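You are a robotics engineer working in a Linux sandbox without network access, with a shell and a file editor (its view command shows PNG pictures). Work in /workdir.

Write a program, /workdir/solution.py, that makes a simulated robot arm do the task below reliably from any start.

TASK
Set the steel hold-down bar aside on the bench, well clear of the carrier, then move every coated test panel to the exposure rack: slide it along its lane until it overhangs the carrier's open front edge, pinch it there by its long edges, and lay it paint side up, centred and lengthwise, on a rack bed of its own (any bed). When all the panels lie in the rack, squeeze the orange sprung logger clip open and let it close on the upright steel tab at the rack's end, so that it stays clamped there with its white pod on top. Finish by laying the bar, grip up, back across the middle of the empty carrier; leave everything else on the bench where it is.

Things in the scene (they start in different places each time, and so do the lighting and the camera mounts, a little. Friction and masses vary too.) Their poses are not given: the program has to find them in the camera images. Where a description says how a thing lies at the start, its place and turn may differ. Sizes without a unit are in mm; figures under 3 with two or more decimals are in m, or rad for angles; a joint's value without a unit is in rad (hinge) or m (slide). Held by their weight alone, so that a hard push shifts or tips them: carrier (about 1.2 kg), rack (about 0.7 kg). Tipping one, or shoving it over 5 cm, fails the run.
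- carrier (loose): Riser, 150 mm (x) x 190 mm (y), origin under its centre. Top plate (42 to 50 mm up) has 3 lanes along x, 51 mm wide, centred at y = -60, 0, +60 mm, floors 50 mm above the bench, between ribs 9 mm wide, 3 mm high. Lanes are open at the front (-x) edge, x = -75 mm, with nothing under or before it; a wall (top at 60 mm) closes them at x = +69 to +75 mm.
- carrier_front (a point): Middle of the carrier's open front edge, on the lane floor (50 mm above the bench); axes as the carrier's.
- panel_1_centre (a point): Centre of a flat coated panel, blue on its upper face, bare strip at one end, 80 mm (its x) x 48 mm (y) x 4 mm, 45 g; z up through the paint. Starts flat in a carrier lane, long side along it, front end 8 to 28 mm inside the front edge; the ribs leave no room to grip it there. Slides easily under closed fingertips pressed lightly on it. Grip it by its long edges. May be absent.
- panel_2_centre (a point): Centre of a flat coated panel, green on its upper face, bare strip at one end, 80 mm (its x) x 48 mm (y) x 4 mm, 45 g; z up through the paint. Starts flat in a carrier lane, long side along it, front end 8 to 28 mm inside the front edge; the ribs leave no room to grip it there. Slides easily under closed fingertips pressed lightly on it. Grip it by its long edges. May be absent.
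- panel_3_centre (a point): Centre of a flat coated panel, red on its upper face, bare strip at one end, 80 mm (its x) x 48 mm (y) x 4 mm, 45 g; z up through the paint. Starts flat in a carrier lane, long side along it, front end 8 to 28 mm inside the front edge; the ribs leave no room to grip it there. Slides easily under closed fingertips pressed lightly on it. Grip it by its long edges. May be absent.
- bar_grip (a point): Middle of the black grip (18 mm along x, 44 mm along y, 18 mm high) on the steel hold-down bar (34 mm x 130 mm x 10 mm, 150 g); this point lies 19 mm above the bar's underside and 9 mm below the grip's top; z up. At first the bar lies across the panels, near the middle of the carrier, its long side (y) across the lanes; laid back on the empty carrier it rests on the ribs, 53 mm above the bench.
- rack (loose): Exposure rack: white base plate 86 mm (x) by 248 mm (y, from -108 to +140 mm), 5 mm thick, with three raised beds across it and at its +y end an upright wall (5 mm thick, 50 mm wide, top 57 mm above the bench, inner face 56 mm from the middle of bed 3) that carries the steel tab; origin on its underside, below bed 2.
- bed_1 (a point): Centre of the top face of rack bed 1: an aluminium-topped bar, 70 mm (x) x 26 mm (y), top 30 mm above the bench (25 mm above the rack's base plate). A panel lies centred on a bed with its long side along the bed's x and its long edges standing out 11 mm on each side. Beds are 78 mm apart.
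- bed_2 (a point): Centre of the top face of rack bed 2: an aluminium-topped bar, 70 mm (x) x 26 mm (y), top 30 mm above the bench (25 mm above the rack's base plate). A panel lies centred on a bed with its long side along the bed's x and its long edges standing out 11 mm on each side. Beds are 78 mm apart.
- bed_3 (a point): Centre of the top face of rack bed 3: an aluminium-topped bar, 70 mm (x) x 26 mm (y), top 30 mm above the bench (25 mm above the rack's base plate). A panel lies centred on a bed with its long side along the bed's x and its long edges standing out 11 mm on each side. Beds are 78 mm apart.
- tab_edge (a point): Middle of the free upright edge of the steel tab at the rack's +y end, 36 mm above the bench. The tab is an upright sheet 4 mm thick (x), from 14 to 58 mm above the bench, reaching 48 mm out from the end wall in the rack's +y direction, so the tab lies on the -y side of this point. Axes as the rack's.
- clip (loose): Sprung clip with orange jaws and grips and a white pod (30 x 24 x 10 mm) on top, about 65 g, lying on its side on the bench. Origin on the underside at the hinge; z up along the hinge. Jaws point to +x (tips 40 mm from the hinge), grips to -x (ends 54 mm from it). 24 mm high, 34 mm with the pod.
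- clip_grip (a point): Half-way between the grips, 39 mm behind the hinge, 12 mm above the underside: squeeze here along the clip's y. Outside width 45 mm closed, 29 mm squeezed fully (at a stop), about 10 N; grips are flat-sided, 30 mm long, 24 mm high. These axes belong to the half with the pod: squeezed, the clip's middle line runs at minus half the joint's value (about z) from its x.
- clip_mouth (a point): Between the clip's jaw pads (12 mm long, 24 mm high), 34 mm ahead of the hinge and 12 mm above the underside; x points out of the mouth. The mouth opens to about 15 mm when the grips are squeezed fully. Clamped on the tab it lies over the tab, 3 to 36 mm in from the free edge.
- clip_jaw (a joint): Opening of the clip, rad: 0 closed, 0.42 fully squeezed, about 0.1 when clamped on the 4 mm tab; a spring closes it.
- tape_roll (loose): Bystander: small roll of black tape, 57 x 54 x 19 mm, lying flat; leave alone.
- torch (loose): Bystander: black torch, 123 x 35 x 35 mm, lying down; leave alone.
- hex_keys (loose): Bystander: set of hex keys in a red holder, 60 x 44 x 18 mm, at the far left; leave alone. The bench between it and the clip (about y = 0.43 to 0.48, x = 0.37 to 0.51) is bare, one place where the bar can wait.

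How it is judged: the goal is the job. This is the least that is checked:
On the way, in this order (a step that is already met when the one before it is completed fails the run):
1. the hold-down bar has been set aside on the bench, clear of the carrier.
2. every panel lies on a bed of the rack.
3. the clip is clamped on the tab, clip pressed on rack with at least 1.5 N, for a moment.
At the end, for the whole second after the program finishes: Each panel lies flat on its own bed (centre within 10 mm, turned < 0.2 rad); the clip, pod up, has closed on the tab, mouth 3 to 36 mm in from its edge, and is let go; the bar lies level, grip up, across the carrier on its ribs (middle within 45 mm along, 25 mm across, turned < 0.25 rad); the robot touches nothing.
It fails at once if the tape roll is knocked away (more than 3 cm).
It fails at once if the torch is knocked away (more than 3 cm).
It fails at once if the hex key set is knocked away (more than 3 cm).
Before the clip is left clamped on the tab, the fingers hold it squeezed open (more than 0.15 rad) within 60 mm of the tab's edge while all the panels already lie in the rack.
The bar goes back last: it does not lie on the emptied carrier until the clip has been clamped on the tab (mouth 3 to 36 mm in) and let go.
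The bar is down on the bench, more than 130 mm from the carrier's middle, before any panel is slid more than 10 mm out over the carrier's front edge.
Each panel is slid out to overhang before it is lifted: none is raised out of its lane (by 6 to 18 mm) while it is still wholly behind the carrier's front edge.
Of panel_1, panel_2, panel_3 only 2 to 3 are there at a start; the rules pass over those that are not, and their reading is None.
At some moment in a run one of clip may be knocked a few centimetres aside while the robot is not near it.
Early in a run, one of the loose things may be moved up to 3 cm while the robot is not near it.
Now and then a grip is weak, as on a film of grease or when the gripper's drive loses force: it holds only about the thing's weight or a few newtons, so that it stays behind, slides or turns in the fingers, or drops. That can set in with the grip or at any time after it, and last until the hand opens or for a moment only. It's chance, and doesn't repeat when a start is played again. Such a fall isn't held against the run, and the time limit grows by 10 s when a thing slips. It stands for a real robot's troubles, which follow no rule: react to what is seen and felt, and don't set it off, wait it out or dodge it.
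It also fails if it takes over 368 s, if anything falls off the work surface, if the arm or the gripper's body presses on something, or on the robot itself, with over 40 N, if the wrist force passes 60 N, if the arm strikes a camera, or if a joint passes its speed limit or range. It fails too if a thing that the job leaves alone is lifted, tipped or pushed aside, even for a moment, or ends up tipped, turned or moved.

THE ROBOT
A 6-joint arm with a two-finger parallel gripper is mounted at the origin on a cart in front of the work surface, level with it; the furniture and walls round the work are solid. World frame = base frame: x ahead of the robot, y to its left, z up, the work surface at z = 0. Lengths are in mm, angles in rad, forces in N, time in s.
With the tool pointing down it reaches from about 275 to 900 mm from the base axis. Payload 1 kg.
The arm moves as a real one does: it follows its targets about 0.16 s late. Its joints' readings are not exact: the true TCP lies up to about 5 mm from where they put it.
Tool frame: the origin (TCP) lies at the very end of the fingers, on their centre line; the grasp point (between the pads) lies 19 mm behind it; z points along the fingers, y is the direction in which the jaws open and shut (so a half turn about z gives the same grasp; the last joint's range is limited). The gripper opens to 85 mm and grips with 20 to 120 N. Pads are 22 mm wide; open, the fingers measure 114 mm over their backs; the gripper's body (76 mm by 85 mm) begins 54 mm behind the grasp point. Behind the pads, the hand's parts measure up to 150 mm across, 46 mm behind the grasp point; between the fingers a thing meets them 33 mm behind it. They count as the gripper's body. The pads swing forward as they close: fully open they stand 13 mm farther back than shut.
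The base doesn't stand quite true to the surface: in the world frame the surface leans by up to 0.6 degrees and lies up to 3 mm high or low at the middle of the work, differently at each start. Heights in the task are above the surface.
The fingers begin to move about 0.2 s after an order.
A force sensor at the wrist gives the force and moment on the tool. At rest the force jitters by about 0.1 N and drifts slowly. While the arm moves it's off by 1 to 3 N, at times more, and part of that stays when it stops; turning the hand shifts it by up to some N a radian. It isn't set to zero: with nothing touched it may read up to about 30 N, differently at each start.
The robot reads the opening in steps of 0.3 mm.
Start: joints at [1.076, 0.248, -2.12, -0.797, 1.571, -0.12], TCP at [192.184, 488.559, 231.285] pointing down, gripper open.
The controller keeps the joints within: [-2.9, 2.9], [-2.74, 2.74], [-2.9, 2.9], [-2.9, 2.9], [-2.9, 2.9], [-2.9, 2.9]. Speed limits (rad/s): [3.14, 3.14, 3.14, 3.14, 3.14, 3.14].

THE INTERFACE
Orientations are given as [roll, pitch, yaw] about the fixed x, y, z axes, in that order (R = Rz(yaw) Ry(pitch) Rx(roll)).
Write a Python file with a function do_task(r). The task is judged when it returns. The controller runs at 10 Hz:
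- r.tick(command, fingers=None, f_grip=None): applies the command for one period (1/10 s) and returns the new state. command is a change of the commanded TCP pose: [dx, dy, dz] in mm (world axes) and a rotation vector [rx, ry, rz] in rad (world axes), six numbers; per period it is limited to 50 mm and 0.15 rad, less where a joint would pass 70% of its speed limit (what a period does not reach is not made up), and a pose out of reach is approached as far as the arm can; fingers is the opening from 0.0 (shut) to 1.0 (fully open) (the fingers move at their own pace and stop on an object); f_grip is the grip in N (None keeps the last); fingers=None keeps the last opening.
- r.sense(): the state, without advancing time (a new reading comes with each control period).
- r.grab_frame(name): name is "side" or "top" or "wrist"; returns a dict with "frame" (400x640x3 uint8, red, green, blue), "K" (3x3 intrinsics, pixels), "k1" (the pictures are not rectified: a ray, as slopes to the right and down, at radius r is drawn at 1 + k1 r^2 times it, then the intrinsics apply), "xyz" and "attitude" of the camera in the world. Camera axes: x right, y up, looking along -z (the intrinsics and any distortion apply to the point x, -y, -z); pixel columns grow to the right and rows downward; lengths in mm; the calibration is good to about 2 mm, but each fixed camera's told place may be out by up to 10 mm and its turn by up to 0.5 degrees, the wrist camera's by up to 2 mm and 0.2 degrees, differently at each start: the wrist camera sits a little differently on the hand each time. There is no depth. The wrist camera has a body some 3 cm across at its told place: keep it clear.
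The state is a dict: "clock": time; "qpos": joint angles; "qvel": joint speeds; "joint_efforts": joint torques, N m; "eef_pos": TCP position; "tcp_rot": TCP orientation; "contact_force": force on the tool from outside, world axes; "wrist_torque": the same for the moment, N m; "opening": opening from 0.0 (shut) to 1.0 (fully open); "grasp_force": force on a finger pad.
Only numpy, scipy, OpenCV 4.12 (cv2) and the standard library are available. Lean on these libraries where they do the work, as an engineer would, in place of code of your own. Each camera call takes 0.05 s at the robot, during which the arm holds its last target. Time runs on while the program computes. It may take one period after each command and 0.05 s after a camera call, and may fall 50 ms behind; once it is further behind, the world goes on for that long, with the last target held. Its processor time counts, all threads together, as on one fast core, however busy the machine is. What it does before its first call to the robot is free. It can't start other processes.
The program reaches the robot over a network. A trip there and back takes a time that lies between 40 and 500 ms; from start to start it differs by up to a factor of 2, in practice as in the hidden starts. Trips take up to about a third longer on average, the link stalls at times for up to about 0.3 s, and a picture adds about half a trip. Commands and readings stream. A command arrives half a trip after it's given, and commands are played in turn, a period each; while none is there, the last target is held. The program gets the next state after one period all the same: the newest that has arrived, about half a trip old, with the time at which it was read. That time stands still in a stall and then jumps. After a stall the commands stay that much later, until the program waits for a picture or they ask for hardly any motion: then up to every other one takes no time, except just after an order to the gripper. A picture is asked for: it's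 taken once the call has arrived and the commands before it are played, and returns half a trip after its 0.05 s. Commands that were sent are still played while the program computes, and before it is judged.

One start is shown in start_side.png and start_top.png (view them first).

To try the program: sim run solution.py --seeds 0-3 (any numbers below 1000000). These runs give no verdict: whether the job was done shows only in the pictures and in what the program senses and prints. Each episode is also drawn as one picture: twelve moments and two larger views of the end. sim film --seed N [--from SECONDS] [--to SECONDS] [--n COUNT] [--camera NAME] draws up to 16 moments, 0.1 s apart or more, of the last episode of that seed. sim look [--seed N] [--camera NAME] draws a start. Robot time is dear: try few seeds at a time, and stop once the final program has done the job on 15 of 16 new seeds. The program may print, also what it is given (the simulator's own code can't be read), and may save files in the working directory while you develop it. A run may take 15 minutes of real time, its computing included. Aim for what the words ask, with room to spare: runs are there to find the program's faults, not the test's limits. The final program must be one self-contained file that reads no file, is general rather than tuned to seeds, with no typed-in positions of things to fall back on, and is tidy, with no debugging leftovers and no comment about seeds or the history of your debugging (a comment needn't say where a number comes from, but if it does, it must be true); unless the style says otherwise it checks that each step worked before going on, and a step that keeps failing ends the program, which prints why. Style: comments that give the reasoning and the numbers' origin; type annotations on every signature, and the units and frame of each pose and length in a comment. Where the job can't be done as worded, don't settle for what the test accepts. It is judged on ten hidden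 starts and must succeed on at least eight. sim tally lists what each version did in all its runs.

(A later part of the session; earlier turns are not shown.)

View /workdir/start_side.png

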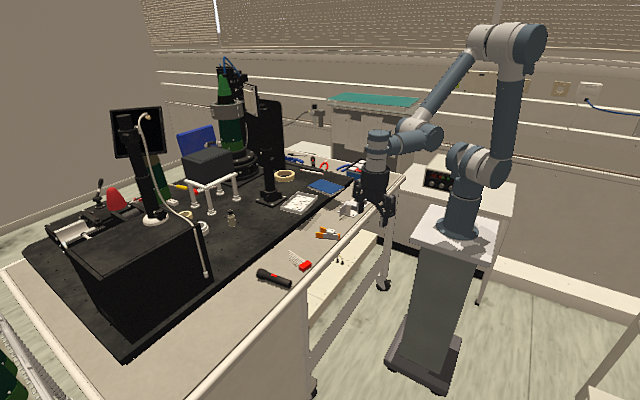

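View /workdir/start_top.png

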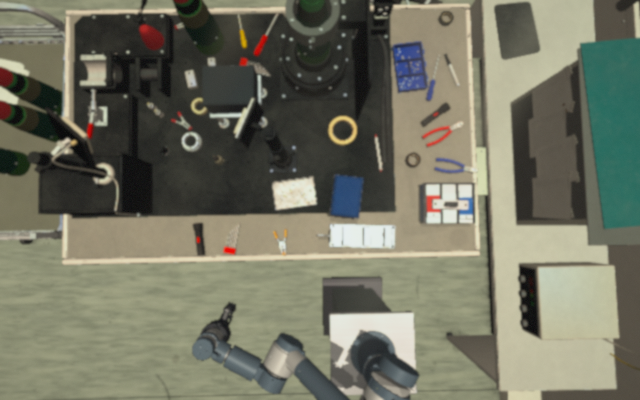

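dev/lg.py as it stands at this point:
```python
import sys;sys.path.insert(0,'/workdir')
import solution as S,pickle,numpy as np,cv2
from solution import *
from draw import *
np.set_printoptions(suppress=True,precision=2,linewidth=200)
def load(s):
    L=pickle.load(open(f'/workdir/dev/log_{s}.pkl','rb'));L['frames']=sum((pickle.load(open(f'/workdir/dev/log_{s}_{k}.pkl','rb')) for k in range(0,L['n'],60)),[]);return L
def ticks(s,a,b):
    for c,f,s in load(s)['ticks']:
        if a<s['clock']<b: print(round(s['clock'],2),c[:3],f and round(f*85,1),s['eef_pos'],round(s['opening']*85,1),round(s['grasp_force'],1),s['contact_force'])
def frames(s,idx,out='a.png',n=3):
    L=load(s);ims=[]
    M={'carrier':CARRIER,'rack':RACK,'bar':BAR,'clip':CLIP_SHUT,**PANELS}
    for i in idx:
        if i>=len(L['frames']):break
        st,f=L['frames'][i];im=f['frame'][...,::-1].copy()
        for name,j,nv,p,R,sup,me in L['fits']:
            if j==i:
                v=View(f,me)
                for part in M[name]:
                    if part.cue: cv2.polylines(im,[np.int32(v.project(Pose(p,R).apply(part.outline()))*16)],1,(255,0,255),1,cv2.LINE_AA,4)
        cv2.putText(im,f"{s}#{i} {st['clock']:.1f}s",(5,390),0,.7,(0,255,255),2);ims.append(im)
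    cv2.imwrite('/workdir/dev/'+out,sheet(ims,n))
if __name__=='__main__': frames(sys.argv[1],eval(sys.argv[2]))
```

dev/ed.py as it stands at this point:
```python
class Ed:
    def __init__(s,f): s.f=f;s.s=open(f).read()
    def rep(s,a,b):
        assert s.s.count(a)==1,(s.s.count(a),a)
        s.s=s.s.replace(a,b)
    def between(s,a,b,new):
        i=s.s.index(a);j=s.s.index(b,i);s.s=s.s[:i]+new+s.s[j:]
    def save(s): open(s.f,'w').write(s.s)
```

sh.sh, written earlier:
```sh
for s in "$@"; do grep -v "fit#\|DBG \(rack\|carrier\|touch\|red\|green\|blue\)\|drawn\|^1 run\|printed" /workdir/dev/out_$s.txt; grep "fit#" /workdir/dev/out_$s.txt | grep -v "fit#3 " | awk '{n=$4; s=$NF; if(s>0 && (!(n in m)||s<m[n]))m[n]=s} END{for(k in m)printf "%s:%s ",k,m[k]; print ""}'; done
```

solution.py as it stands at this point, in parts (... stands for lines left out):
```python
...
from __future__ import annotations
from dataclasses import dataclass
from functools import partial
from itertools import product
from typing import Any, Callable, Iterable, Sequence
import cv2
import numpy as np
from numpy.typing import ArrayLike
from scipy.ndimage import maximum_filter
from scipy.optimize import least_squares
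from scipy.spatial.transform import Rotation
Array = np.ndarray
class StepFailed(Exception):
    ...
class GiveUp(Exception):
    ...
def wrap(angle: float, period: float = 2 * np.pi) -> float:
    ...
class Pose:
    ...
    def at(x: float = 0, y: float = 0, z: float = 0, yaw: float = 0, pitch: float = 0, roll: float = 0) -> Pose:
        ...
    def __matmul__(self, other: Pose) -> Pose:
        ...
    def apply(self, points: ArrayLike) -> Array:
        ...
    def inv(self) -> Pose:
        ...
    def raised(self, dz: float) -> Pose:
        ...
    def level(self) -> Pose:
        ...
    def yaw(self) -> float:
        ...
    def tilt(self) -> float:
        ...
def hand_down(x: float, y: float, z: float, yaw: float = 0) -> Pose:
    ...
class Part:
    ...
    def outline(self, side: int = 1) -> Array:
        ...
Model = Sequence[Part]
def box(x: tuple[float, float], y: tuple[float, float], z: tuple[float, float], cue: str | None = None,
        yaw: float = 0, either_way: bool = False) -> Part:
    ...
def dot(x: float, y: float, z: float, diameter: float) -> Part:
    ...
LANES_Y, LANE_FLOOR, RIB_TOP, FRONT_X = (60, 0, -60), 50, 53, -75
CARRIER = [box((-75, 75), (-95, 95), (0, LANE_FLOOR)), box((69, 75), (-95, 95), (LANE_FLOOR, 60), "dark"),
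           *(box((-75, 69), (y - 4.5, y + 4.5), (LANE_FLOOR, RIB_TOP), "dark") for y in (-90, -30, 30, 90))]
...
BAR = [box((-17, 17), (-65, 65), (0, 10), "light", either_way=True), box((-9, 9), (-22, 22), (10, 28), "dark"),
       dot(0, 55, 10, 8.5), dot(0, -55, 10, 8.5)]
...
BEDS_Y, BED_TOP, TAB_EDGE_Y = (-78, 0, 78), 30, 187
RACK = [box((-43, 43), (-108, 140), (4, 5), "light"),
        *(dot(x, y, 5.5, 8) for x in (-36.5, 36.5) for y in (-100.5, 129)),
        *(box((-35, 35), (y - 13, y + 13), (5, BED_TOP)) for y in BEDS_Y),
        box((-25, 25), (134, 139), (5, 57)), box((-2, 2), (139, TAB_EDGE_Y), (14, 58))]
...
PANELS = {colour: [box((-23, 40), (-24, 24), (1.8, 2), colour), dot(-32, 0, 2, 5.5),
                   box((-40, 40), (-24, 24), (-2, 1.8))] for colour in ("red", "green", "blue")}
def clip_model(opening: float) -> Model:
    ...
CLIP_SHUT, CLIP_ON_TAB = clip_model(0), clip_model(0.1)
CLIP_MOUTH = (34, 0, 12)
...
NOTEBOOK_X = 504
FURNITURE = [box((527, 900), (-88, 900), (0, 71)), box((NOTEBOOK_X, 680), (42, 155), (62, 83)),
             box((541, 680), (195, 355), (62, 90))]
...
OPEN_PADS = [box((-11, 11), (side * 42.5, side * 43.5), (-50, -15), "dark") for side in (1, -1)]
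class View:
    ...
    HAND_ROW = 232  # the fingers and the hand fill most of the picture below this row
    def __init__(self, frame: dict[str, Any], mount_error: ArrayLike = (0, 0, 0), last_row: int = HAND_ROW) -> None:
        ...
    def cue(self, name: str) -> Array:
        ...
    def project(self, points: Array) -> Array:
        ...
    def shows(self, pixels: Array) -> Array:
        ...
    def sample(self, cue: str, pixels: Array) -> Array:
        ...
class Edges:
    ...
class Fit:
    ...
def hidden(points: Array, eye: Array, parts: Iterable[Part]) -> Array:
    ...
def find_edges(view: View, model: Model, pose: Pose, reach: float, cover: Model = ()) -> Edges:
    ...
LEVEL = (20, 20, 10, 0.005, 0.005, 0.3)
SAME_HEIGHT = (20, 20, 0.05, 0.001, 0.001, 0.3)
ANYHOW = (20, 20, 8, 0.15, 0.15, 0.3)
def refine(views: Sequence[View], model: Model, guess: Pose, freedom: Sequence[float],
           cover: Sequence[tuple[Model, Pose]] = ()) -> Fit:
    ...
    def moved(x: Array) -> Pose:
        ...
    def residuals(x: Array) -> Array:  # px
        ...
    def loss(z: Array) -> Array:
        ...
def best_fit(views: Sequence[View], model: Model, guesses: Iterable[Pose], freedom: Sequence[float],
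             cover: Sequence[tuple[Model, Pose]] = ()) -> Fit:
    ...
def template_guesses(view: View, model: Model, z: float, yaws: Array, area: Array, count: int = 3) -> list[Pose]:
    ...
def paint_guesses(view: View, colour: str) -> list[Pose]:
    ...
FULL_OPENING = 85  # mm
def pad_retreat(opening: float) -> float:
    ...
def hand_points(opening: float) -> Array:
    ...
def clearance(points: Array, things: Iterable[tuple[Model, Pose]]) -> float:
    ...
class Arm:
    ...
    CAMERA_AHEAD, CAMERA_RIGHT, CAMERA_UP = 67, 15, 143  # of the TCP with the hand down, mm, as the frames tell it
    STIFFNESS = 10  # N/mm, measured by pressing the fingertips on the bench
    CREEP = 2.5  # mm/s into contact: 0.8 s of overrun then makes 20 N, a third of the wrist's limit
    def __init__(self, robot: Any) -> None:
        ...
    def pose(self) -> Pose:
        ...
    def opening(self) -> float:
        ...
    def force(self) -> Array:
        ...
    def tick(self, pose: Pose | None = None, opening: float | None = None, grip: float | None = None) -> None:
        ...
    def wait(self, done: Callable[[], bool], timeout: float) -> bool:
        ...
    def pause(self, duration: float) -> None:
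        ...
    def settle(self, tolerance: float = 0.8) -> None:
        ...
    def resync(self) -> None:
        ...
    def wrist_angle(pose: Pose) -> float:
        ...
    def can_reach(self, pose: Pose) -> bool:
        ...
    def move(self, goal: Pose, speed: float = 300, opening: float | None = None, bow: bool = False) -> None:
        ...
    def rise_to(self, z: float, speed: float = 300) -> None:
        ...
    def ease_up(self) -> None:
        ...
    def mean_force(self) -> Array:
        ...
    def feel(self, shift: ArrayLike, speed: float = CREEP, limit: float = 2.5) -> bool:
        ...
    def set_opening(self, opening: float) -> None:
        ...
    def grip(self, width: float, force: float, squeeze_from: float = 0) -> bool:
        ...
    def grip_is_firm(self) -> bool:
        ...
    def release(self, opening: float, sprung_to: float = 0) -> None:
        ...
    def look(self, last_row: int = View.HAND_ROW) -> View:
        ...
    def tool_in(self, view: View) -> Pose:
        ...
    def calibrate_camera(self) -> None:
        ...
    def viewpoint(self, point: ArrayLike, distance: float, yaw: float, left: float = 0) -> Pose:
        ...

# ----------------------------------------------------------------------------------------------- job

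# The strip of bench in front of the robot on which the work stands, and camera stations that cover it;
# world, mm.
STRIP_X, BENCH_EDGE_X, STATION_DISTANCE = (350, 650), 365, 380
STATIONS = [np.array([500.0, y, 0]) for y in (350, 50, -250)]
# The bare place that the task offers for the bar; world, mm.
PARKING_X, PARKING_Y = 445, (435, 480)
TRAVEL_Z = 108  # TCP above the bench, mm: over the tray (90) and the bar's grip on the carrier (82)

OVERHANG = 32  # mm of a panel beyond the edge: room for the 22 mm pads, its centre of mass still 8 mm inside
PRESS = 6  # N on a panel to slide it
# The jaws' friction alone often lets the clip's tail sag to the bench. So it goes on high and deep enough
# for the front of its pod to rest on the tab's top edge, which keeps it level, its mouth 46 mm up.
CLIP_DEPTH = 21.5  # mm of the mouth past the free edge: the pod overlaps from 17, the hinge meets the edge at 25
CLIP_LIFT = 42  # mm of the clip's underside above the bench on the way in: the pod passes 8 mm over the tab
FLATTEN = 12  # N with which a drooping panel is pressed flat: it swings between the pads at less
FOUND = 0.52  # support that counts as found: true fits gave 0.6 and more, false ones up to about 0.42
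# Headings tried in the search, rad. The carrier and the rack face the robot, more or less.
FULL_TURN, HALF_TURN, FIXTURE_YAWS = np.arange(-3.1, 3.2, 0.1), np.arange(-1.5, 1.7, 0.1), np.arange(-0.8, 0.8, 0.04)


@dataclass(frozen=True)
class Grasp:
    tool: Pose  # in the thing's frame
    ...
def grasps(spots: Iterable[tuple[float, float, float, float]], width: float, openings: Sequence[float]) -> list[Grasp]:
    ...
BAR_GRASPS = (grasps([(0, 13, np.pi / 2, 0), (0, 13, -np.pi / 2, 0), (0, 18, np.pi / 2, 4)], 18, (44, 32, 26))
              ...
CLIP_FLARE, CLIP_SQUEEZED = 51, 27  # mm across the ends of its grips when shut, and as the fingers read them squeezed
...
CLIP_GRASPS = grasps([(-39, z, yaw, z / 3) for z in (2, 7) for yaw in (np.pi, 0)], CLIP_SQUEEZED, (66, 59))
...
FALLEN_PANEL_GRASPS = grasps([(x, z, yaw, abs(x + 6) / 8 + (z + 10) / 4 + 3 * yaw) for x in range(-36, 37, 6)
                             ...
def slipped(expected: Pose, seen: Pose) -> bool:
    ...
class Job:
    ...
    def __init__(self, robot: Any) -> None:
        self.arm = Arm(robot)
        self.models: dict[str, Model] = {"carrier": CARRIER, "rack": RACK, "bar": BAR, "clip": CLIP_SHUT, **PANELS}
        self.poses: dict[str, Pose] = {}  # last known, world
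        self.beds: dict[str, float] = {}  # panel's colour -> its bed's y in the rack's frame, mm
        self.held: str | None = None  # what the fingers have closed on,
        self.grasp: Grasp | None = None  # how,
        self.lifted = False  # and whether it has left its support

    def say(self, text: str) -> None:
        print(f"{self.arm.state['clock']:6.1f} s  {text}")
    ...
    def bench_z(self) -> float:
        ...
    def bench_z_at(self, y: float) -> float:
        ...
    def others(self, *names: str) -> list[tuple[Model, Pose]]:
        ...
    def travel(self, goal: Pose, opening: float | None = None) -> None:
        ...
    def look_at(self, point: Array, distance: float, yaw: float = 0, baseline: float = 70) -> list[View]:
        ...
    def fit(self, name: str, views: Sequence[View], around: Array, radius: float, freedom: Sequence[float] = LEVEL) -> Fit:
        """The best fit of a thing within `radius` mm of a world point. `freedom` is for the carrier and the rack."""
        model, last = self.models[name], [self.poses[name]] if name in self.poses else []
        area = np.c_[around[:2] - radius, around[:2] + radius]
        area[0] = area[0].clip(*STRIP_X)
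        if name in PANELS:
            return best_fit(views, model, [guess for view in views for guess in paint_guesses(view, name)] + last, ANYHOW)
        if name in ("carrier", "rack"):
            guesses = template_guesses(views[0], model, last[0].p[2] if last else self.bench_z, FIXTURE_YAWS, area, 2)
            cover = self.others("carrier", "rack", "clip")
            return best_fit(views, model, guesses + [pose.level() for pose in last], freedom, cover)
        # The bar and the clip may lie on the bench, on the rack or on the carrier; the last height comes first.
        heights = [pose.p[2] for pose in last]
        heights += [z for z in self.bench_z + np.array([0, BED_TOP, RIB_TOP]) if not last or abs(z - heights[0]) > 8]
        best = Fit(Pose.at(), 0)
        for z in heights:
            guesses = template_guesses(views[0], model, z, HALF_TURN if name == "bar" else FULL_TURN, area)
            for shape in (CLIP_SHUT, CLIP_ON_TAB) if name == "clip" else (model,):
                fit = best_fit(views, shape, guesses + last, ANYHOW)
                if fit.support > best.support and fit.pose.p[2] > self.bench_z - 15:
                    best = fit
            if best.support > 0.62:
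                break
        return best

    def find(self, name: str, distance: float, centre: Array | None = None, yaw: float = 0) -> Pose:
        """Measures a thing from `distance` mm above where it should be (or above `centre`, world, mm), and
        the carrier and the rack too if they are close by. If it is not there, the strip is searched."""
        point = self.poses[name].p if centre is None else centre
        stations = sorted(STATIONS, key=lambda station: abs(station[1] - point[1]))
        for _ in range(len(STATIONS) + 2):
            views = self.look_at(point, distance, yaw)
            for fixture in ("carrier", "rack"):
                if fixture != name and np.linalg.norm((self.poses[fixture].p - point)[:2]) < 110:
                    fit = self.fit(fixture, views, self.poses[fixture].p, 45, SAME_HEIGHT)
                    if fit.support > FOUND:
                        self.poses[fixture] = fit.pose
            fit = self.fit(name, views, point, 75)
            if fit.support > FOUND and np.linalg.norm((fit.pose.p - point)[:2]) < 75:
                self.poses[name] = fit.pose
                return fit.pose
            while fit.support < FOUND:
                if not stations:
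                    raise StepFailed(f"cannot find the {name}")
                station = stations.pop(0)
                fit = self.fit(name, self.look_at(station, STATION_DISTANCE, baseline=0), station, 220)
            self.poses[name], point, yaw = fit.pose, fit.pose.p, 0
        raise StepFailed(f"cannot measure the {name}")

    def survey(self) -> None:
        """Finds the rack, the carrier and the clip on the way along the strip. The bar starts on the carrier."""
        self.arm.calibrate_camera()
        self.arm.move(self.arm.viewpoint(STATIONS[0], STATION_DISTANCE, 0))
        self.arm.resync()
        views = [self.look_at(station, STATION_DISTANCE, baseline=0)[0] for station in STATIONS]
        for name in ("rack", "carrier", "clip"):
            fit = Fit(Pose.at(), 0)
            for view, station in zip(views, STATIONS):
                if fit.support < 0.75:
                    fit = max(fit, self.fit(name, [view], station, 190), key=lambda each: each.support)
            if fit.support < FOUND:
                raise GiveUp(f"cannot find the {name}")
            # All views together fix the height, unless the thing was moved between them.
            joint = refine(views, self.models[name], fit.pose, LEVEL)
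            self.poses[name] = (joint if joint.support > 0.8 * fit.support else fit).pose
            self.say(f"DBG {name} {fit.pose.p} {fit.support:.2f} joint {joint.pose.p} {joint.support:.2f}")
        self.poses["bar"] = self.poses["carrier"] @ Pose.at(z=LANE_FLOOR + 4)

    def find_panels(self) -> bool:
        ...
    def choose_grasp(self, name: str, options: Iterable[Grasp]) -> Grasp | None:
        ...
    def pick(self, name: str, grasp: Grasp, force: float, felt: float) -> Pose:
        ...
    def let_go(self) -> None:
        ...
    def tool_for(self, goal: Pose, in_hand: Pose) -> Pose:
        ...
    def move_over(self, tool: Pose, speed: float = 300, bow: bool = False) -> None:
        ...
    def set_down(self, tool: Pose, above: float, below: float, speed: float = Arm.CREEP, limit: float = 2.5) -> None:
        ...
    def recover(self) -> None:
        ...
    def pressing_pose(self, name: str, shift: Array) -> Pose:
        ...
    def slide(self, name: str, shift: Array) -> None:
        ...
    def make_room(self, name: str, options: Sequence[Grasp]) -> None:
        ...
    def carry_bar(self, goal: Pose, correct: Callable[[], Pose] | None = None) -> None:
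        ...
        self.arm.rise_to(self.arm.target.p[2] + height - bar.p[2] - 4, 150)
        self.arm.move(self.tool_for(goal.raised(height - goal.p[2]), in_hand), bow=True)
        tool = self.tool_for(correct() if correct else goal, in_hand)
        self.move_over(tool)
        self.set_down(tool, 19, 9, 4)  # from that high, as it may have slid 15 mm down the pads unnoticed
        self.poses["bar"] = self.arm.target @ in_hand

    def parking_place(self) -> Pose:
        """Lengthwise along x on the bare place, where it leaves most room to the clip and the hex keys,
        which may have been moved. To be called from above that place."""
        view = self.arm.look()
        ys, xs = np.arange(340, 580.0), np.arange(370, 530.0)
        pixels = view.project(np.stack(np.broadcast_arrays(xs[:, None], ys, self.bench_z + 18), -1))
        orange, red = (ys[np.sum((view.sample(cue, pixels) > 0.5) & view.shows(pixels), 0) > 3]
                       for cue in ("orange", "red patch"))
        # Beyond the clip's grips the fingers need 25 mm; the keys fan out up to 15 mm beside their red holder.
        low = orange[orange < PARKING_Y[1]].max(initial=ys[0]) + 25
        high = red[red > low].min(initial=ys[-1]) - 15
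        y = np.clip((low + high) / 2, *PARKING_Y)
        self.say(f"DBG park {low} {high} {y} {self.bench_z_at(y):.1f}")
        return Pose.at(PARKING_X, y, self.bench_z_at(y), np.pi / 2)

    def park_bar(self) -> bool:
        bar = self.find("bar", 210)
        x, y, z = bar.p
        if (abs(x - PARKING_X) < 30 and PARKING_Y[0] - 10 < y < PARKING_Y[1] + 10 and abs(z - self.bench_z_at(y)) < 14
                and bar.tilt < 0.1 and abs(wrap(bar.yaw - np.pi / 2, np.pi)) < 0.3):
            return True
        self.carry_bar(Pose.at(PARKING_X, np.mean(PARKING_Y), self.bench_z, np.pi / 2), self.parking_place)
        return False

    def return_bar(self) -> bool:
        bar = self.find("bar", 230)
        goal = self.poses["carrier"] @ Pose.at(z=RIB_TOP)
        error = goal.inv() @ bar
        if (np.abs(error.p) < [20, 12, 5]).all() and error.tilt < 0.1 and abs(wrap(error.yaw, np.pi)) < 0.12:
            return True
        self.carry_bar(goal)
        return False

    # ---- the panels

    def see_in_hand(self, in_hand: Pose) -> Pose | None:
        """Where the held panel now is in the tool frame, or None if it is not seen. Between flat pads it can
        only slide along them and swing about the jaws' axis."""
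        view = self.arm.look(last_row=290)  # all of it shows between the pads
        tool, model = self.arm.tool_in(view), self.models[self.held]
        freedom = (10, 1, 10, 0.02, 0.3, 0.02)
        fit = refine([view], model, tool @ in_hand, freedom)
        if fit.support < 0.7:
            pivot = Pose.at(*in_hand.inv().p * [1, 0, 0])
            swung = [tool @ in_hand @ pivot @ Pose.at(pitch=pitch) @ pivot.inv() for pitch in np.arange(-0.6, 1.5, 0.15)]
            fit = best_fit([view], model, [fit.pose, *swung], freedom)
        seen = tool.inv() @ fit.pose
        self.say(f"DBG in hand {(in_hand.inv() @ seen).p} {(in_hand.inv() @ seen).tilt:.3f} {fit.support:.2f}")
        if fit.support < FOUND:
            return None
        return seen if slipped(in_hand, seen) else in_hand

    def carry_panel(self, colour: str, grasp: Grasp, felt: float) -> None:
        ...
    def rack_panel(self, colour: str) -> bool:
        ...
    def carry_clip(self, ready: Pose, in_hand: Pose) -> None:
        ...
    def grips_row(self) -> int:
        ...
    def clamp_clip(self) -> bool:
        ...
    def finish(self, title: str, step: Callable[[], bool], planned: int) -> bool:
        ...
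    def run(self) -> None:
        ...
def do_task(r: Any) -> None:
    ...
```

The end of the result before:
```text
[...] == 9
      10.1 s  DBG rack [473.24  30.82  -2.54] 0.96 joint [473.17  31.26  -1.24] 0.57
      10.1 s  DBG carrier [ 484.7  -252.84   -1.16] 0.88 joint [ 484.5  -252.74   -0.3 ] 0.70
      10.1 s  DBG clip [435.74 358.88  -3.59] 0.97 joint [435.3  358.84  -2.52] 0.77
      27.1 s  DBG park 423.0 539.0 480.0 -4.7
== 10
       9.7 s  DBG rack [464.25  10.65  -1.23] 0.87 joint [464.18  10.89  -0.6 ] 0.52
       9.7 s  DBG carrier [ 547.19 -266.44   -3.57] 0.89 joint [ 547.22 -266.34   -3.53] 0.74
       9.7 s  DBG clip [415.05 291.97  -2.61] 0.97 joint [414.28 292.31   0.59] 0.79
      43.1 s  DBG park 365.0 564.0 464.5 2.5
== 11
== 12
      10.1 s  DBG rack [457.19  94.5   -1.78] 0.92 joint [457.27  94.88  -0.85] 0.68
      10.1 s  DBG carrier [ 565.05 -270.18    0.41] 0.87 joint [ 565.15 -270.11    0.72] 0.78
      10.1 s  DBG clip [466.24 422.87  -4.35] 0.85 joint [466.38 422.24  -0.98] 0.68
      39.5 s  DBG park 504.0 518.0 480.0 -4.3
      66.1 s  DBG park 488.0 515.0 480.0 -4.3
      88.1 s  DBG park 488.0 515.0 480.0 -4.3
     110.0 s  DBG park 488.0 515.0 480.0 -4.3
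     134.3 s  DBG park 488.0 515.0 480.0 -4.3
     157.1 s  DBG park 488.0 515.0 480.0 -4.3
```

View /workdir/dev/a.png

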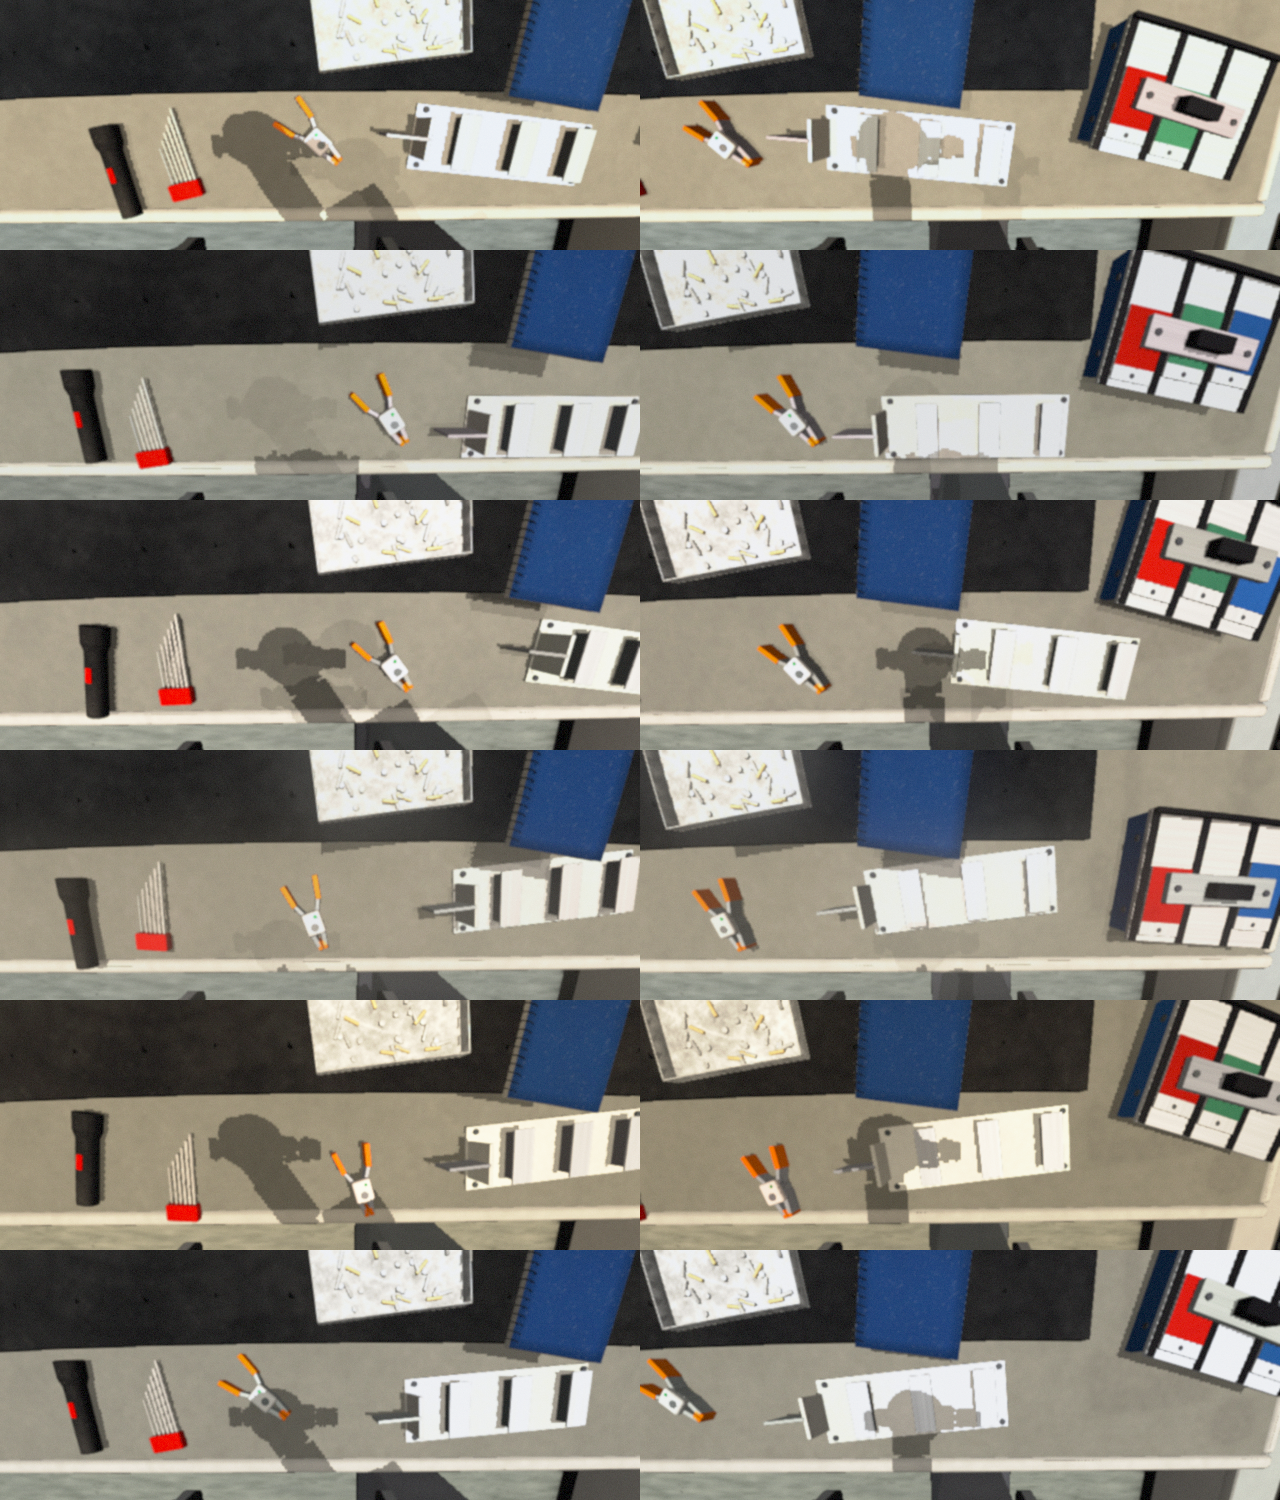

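```bash
cd /workdir/dev; python3 - <<'E'
from lg import *
ims=[]
for s,t in ((5,26.9),(6,28),(7,29.4),(9,27.1),(10,43.1),(12,39.5)):
    L=load(s)
    k=int(np.argmin([abs(st['clock']-t) for st,f in L['frames']]))
    ims.append(L['frames'][k][1]['frame'][:,:,::-1].copy());print(s,k,L['frames'][k][1]['xyz'],L['frames'][k][1]['attitude'])
cv2.imwrite('a.png',np.vstack([np.hstack(ims[i:i+2]) for i in range(0,6,2)]))
E
```

View /workdir/dev/a.png

```text
5 6 [511.22 439.68 249.91] [-0.26  0.01 -1.57]
6 6 [511.22 440.38 252.47] [-0.26  0.01 -1.57]
7 6 [512.23 441.07 247.64] [-0.27  0.   -1.57]
9 6 [512.88 441.59 249.87] [-0.27 -0.   -1.57]
10 11 [510.13 435.21 251.62] [-0.25  0.04 -1.57]
12 8 [461.49 521.99 249.01] [-0.26  0.01 -0.  ]
```

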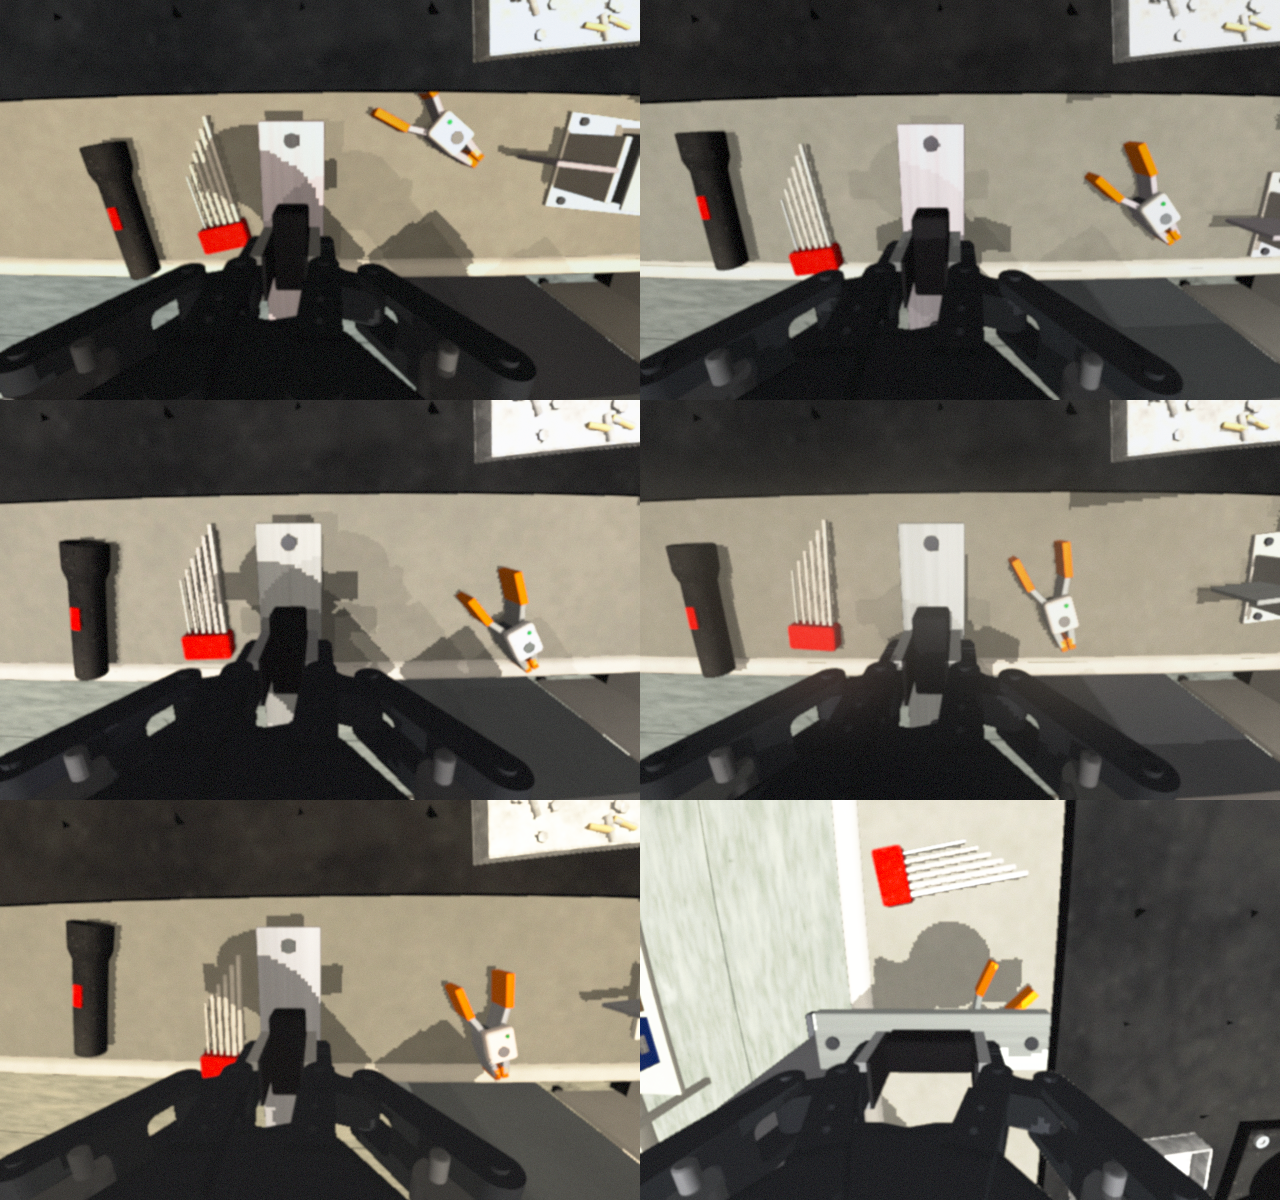

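```bash
cd /workdir/dev; cat > e1.py <<'E'
from ed import Ed
e=Ed('part2.py')
e.rep('''# The bare place that the task offers for the bar; world, mm.
PARKING_X, PARKING_Y = 445, (435, 480)
''','''# The bare place that the task offers for the bar; world, mm. It is looked at before it is used.
PARKING_X, PARKING_Y = 445, (430, 480)
''')
e.rep('''FOUND = 0.52  # support that counts as found: true fits gave 0.6 and more, false ones up to about 0.42
''','''FOUND, SURE = 0.55, 0.65  # support that counts as found, and that ends a search: false fits gave up to 0.53
''')
e.rep('''        self.lifted = False  # and whether it has left its support
''','''        self.lifted = False  # and whether it has left its support
        self.keys_y = np.inf  # world y at which the hex keys' holder begins, mm
        self.parking: Pose | None = None  # where the bar is to wait, world
''')
e.rep('''            return best_fit(views, model, [guess for view in views for guess in paint_guesses(view, name)] + last, ANYHOW)
''','''            # No panel gets beyond the tab; the red things there are the keys' holder and the torch's switch.
            guesses = [guess for view in views for guess in paint_guesses(view, name)
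                       if guess.p[1] < self.poses["rack"].p[1] + TAB_EDGE_Y + 50]
            return best_fit(views, model, guesses + last, ANYHOW)
''')
e.rep('''            guesses = template_guesses(views[0], model, last[0].p[2] if last else self.bench_z, FIXTURE_YAWS, area, 2)
''','''            # In a wide search the bench's rail and long shadows can outscore the true place.
            guesses = template_guesses(views[0], model, last[0].p[2] if last else self.bench_z, FIXTURE_YAWS, area,
                                       2 if radius < 100 else 7)
''')
e.rep("if best.support > 0.62:","if best.support > SURE:")
e.rep('''            fit = self.fit(name, views, point, 75)
''','''            fit = self.fit(name, views, point, 75)
            if fit.support < SURE:
                fit = max(fit, self.fit(name, views, point, 160), key=lambda each: each.support)
''')
e.rep('''            if fit.support < FOUND:
                raise GiveUp(f"cannot find the {name}")
''','''            for station in STATIONS:  # from a little aside, the arm's shadow falls elsewhere
                if fit.support < FOUND:
                    station = station + [-30, -90, 0]
                    fit = self.fit(name, self.look_at(station, STATION_DISTANCE, baseline=0), station, 220)
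            if fit.support < FOUND:
                raise GiveUp(f"cannot find the {name}")
''')
e.rep('''        self.poses["bar"] = self.poses["carrier"] @ Pose.at(z=LANE_FLOOR + 4)
''','''        self.poses["bar"] = self.poses["carrier"] @ Pose.at(z=LANE_FLOOR + 4)
        self.keys_y = self.coloured_ys(views[0], "red patch", 1).min(initial=np.inf)
''')
e.rep('''    def survey(self) -> None:
''','''    def coloured_ys(self, view: View, cue: str, threshold: float) -> Array:
        """World y (mm) of the lines across the strip, beyond the rack, on which a low thing shows that colour."""
        xs, ys = np.arange(BENCH_EDGE_X, 530.0), np.arange(self.poses["rack"].p[1] + 140, 640)
        pixels = view.project(np.stack(np.broadcast_arrays(xs[:, None], ys, self.bench_z + 18), -1))
        return ys[np.sum((view.sample(cue, pixels) > threshold) & view.shows(pixels), 0) > 3]

    def survey(self) -> None:
''')
e.between('''    def parking_place(self)''','''    def return_bar''','''    def parking_place(self) -> Pose:
        """The bar lies along x in the middle of a gap between the things on the strip: between the clip and the
        hex keys if that is wide enough, else in the widest. To be called from above the place the task offers,
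        for a last look at those two, which may have been moved since the survey."""
        def extent(name: str) -> Array:
            return self.poses[name].apply(np.vstack([part.outline() for part in self.models[name]]))[:, 1]

        view = self.arm.look(last_row=290)  # the black hand hides part of that, but adds no colour
        clip, rack = np.r_[extent("clip"), self.coloured_ys(view, "orange", 0.5)], extent("rack")
        keys = self.coloured_ys(view, "red patch", 1).min(initial=self.keys_y)
        # Margins, mm: for the fingers round the clip, bed 1 and the carrier; for the keys, which fan out beside
        # their holder; for the clamped clip's tail; and the bar keeps 170 from the carrier's middle.
        gaps = np.array([(clip.max() + 25, min(keys - 15, PARKING_Y[1] + 50)),
                         (max(extent("carrier").max() + 30, self.poses["carrier"].p[1] + 153), rack.min() - 15),
                         (rack.max() + 90, clip.min() - 25)])
        widths = gaps[:, 1] - gaps[:, 0]
        y = gaps[0 if widths[0] > 34 + 20 else widths.argmax()].mean()
        self.say(f"DBG park {gaps.ravel()} {self.keys_y} {keys} {y}")
        self.parking = Pose.at(PARKING_X, y, self.bench_z_at(y), np.pi / 2)
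        return self.parking

    def park_bar(self) -> bool:
        bar = self.find("bar", 210)
        if self.parking:
            error = self.parking.inv() @ bar
            if (np.abs(error.p) < [15, 30, 12]).all() and error.tilt < 0.1 and abs(wrap(error.yaw, np.pi)) < 0.3:
                return True
        self.carry_bar(Pose.at(PARKING_X, np.mean(PARKING_Y), self.bench_z, np.pi / 2), self.parking_place)
        return False

''')
e.save()
E
python3 e1.py; cd ..; cat dev/part1.py dev/part2.py > solution.py; cd dev; python3 - <<'E'
from lg import *
for s,t in ((1,26.7),(5,26.9),(6,28),(7,29.4),(9,27.1),(10,43.1),(12,39.5)):
    L=load(s)
    k=int(np.argmin([abs(st['clock']-t) for st,f in L['frames']]))
    j=Job.__new__(Job);j.poses={'rack':Pose.at(450,0,-2)}
    out=[]
    for v in (View(L['frames'][1][1]),View(L['frames'][k][1],last_row=290)):
        for c,th in (('orange',.5),('red patch',1)):
            y=j.coloured_ys(v,c,th);out.append((y.min(initial=999),y.max(initial=0)))
    print(s,np.array(out).ravel())
E
bash sh.sh 5 6 7 9 | grep "^[a-z]*:[0-9]"
```

```text
1 [199. 249. 554. 601. 195. 259. 554. 601.]
5 [321. 405. 503. 630. 306. 398. 504. 630.]
6 [233. 308. 552. 599. 239. 331. 551. 599.]
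7 [227. 306. 517. 563. 238. 321. 518. 563.]
9 [340. 395. 555. 593. 337. 396. 554. 594.]
10 [275. 331. 511. 556. 272. 337. 522. 557.]
12 [387. 476. 529. 575. 450. 490. 535. 578.]
clip:0.67 red:0.98 carrier:0.91 rack:0.93 green:1.00 bar:0.65 
clip:0.82 red:0.96 carrier:0.89 rack:0.92 blue:1.00 green:0.98 bar:0.73 
clip:0.84 red:0.97 carrier:0.91 rack:0.90 blue:0.97 green:0.95 bar:0.82 
clip:0.78 red:1.00 carrier:0.92 rack:0.88 blue:1.00 bar:0.86
```

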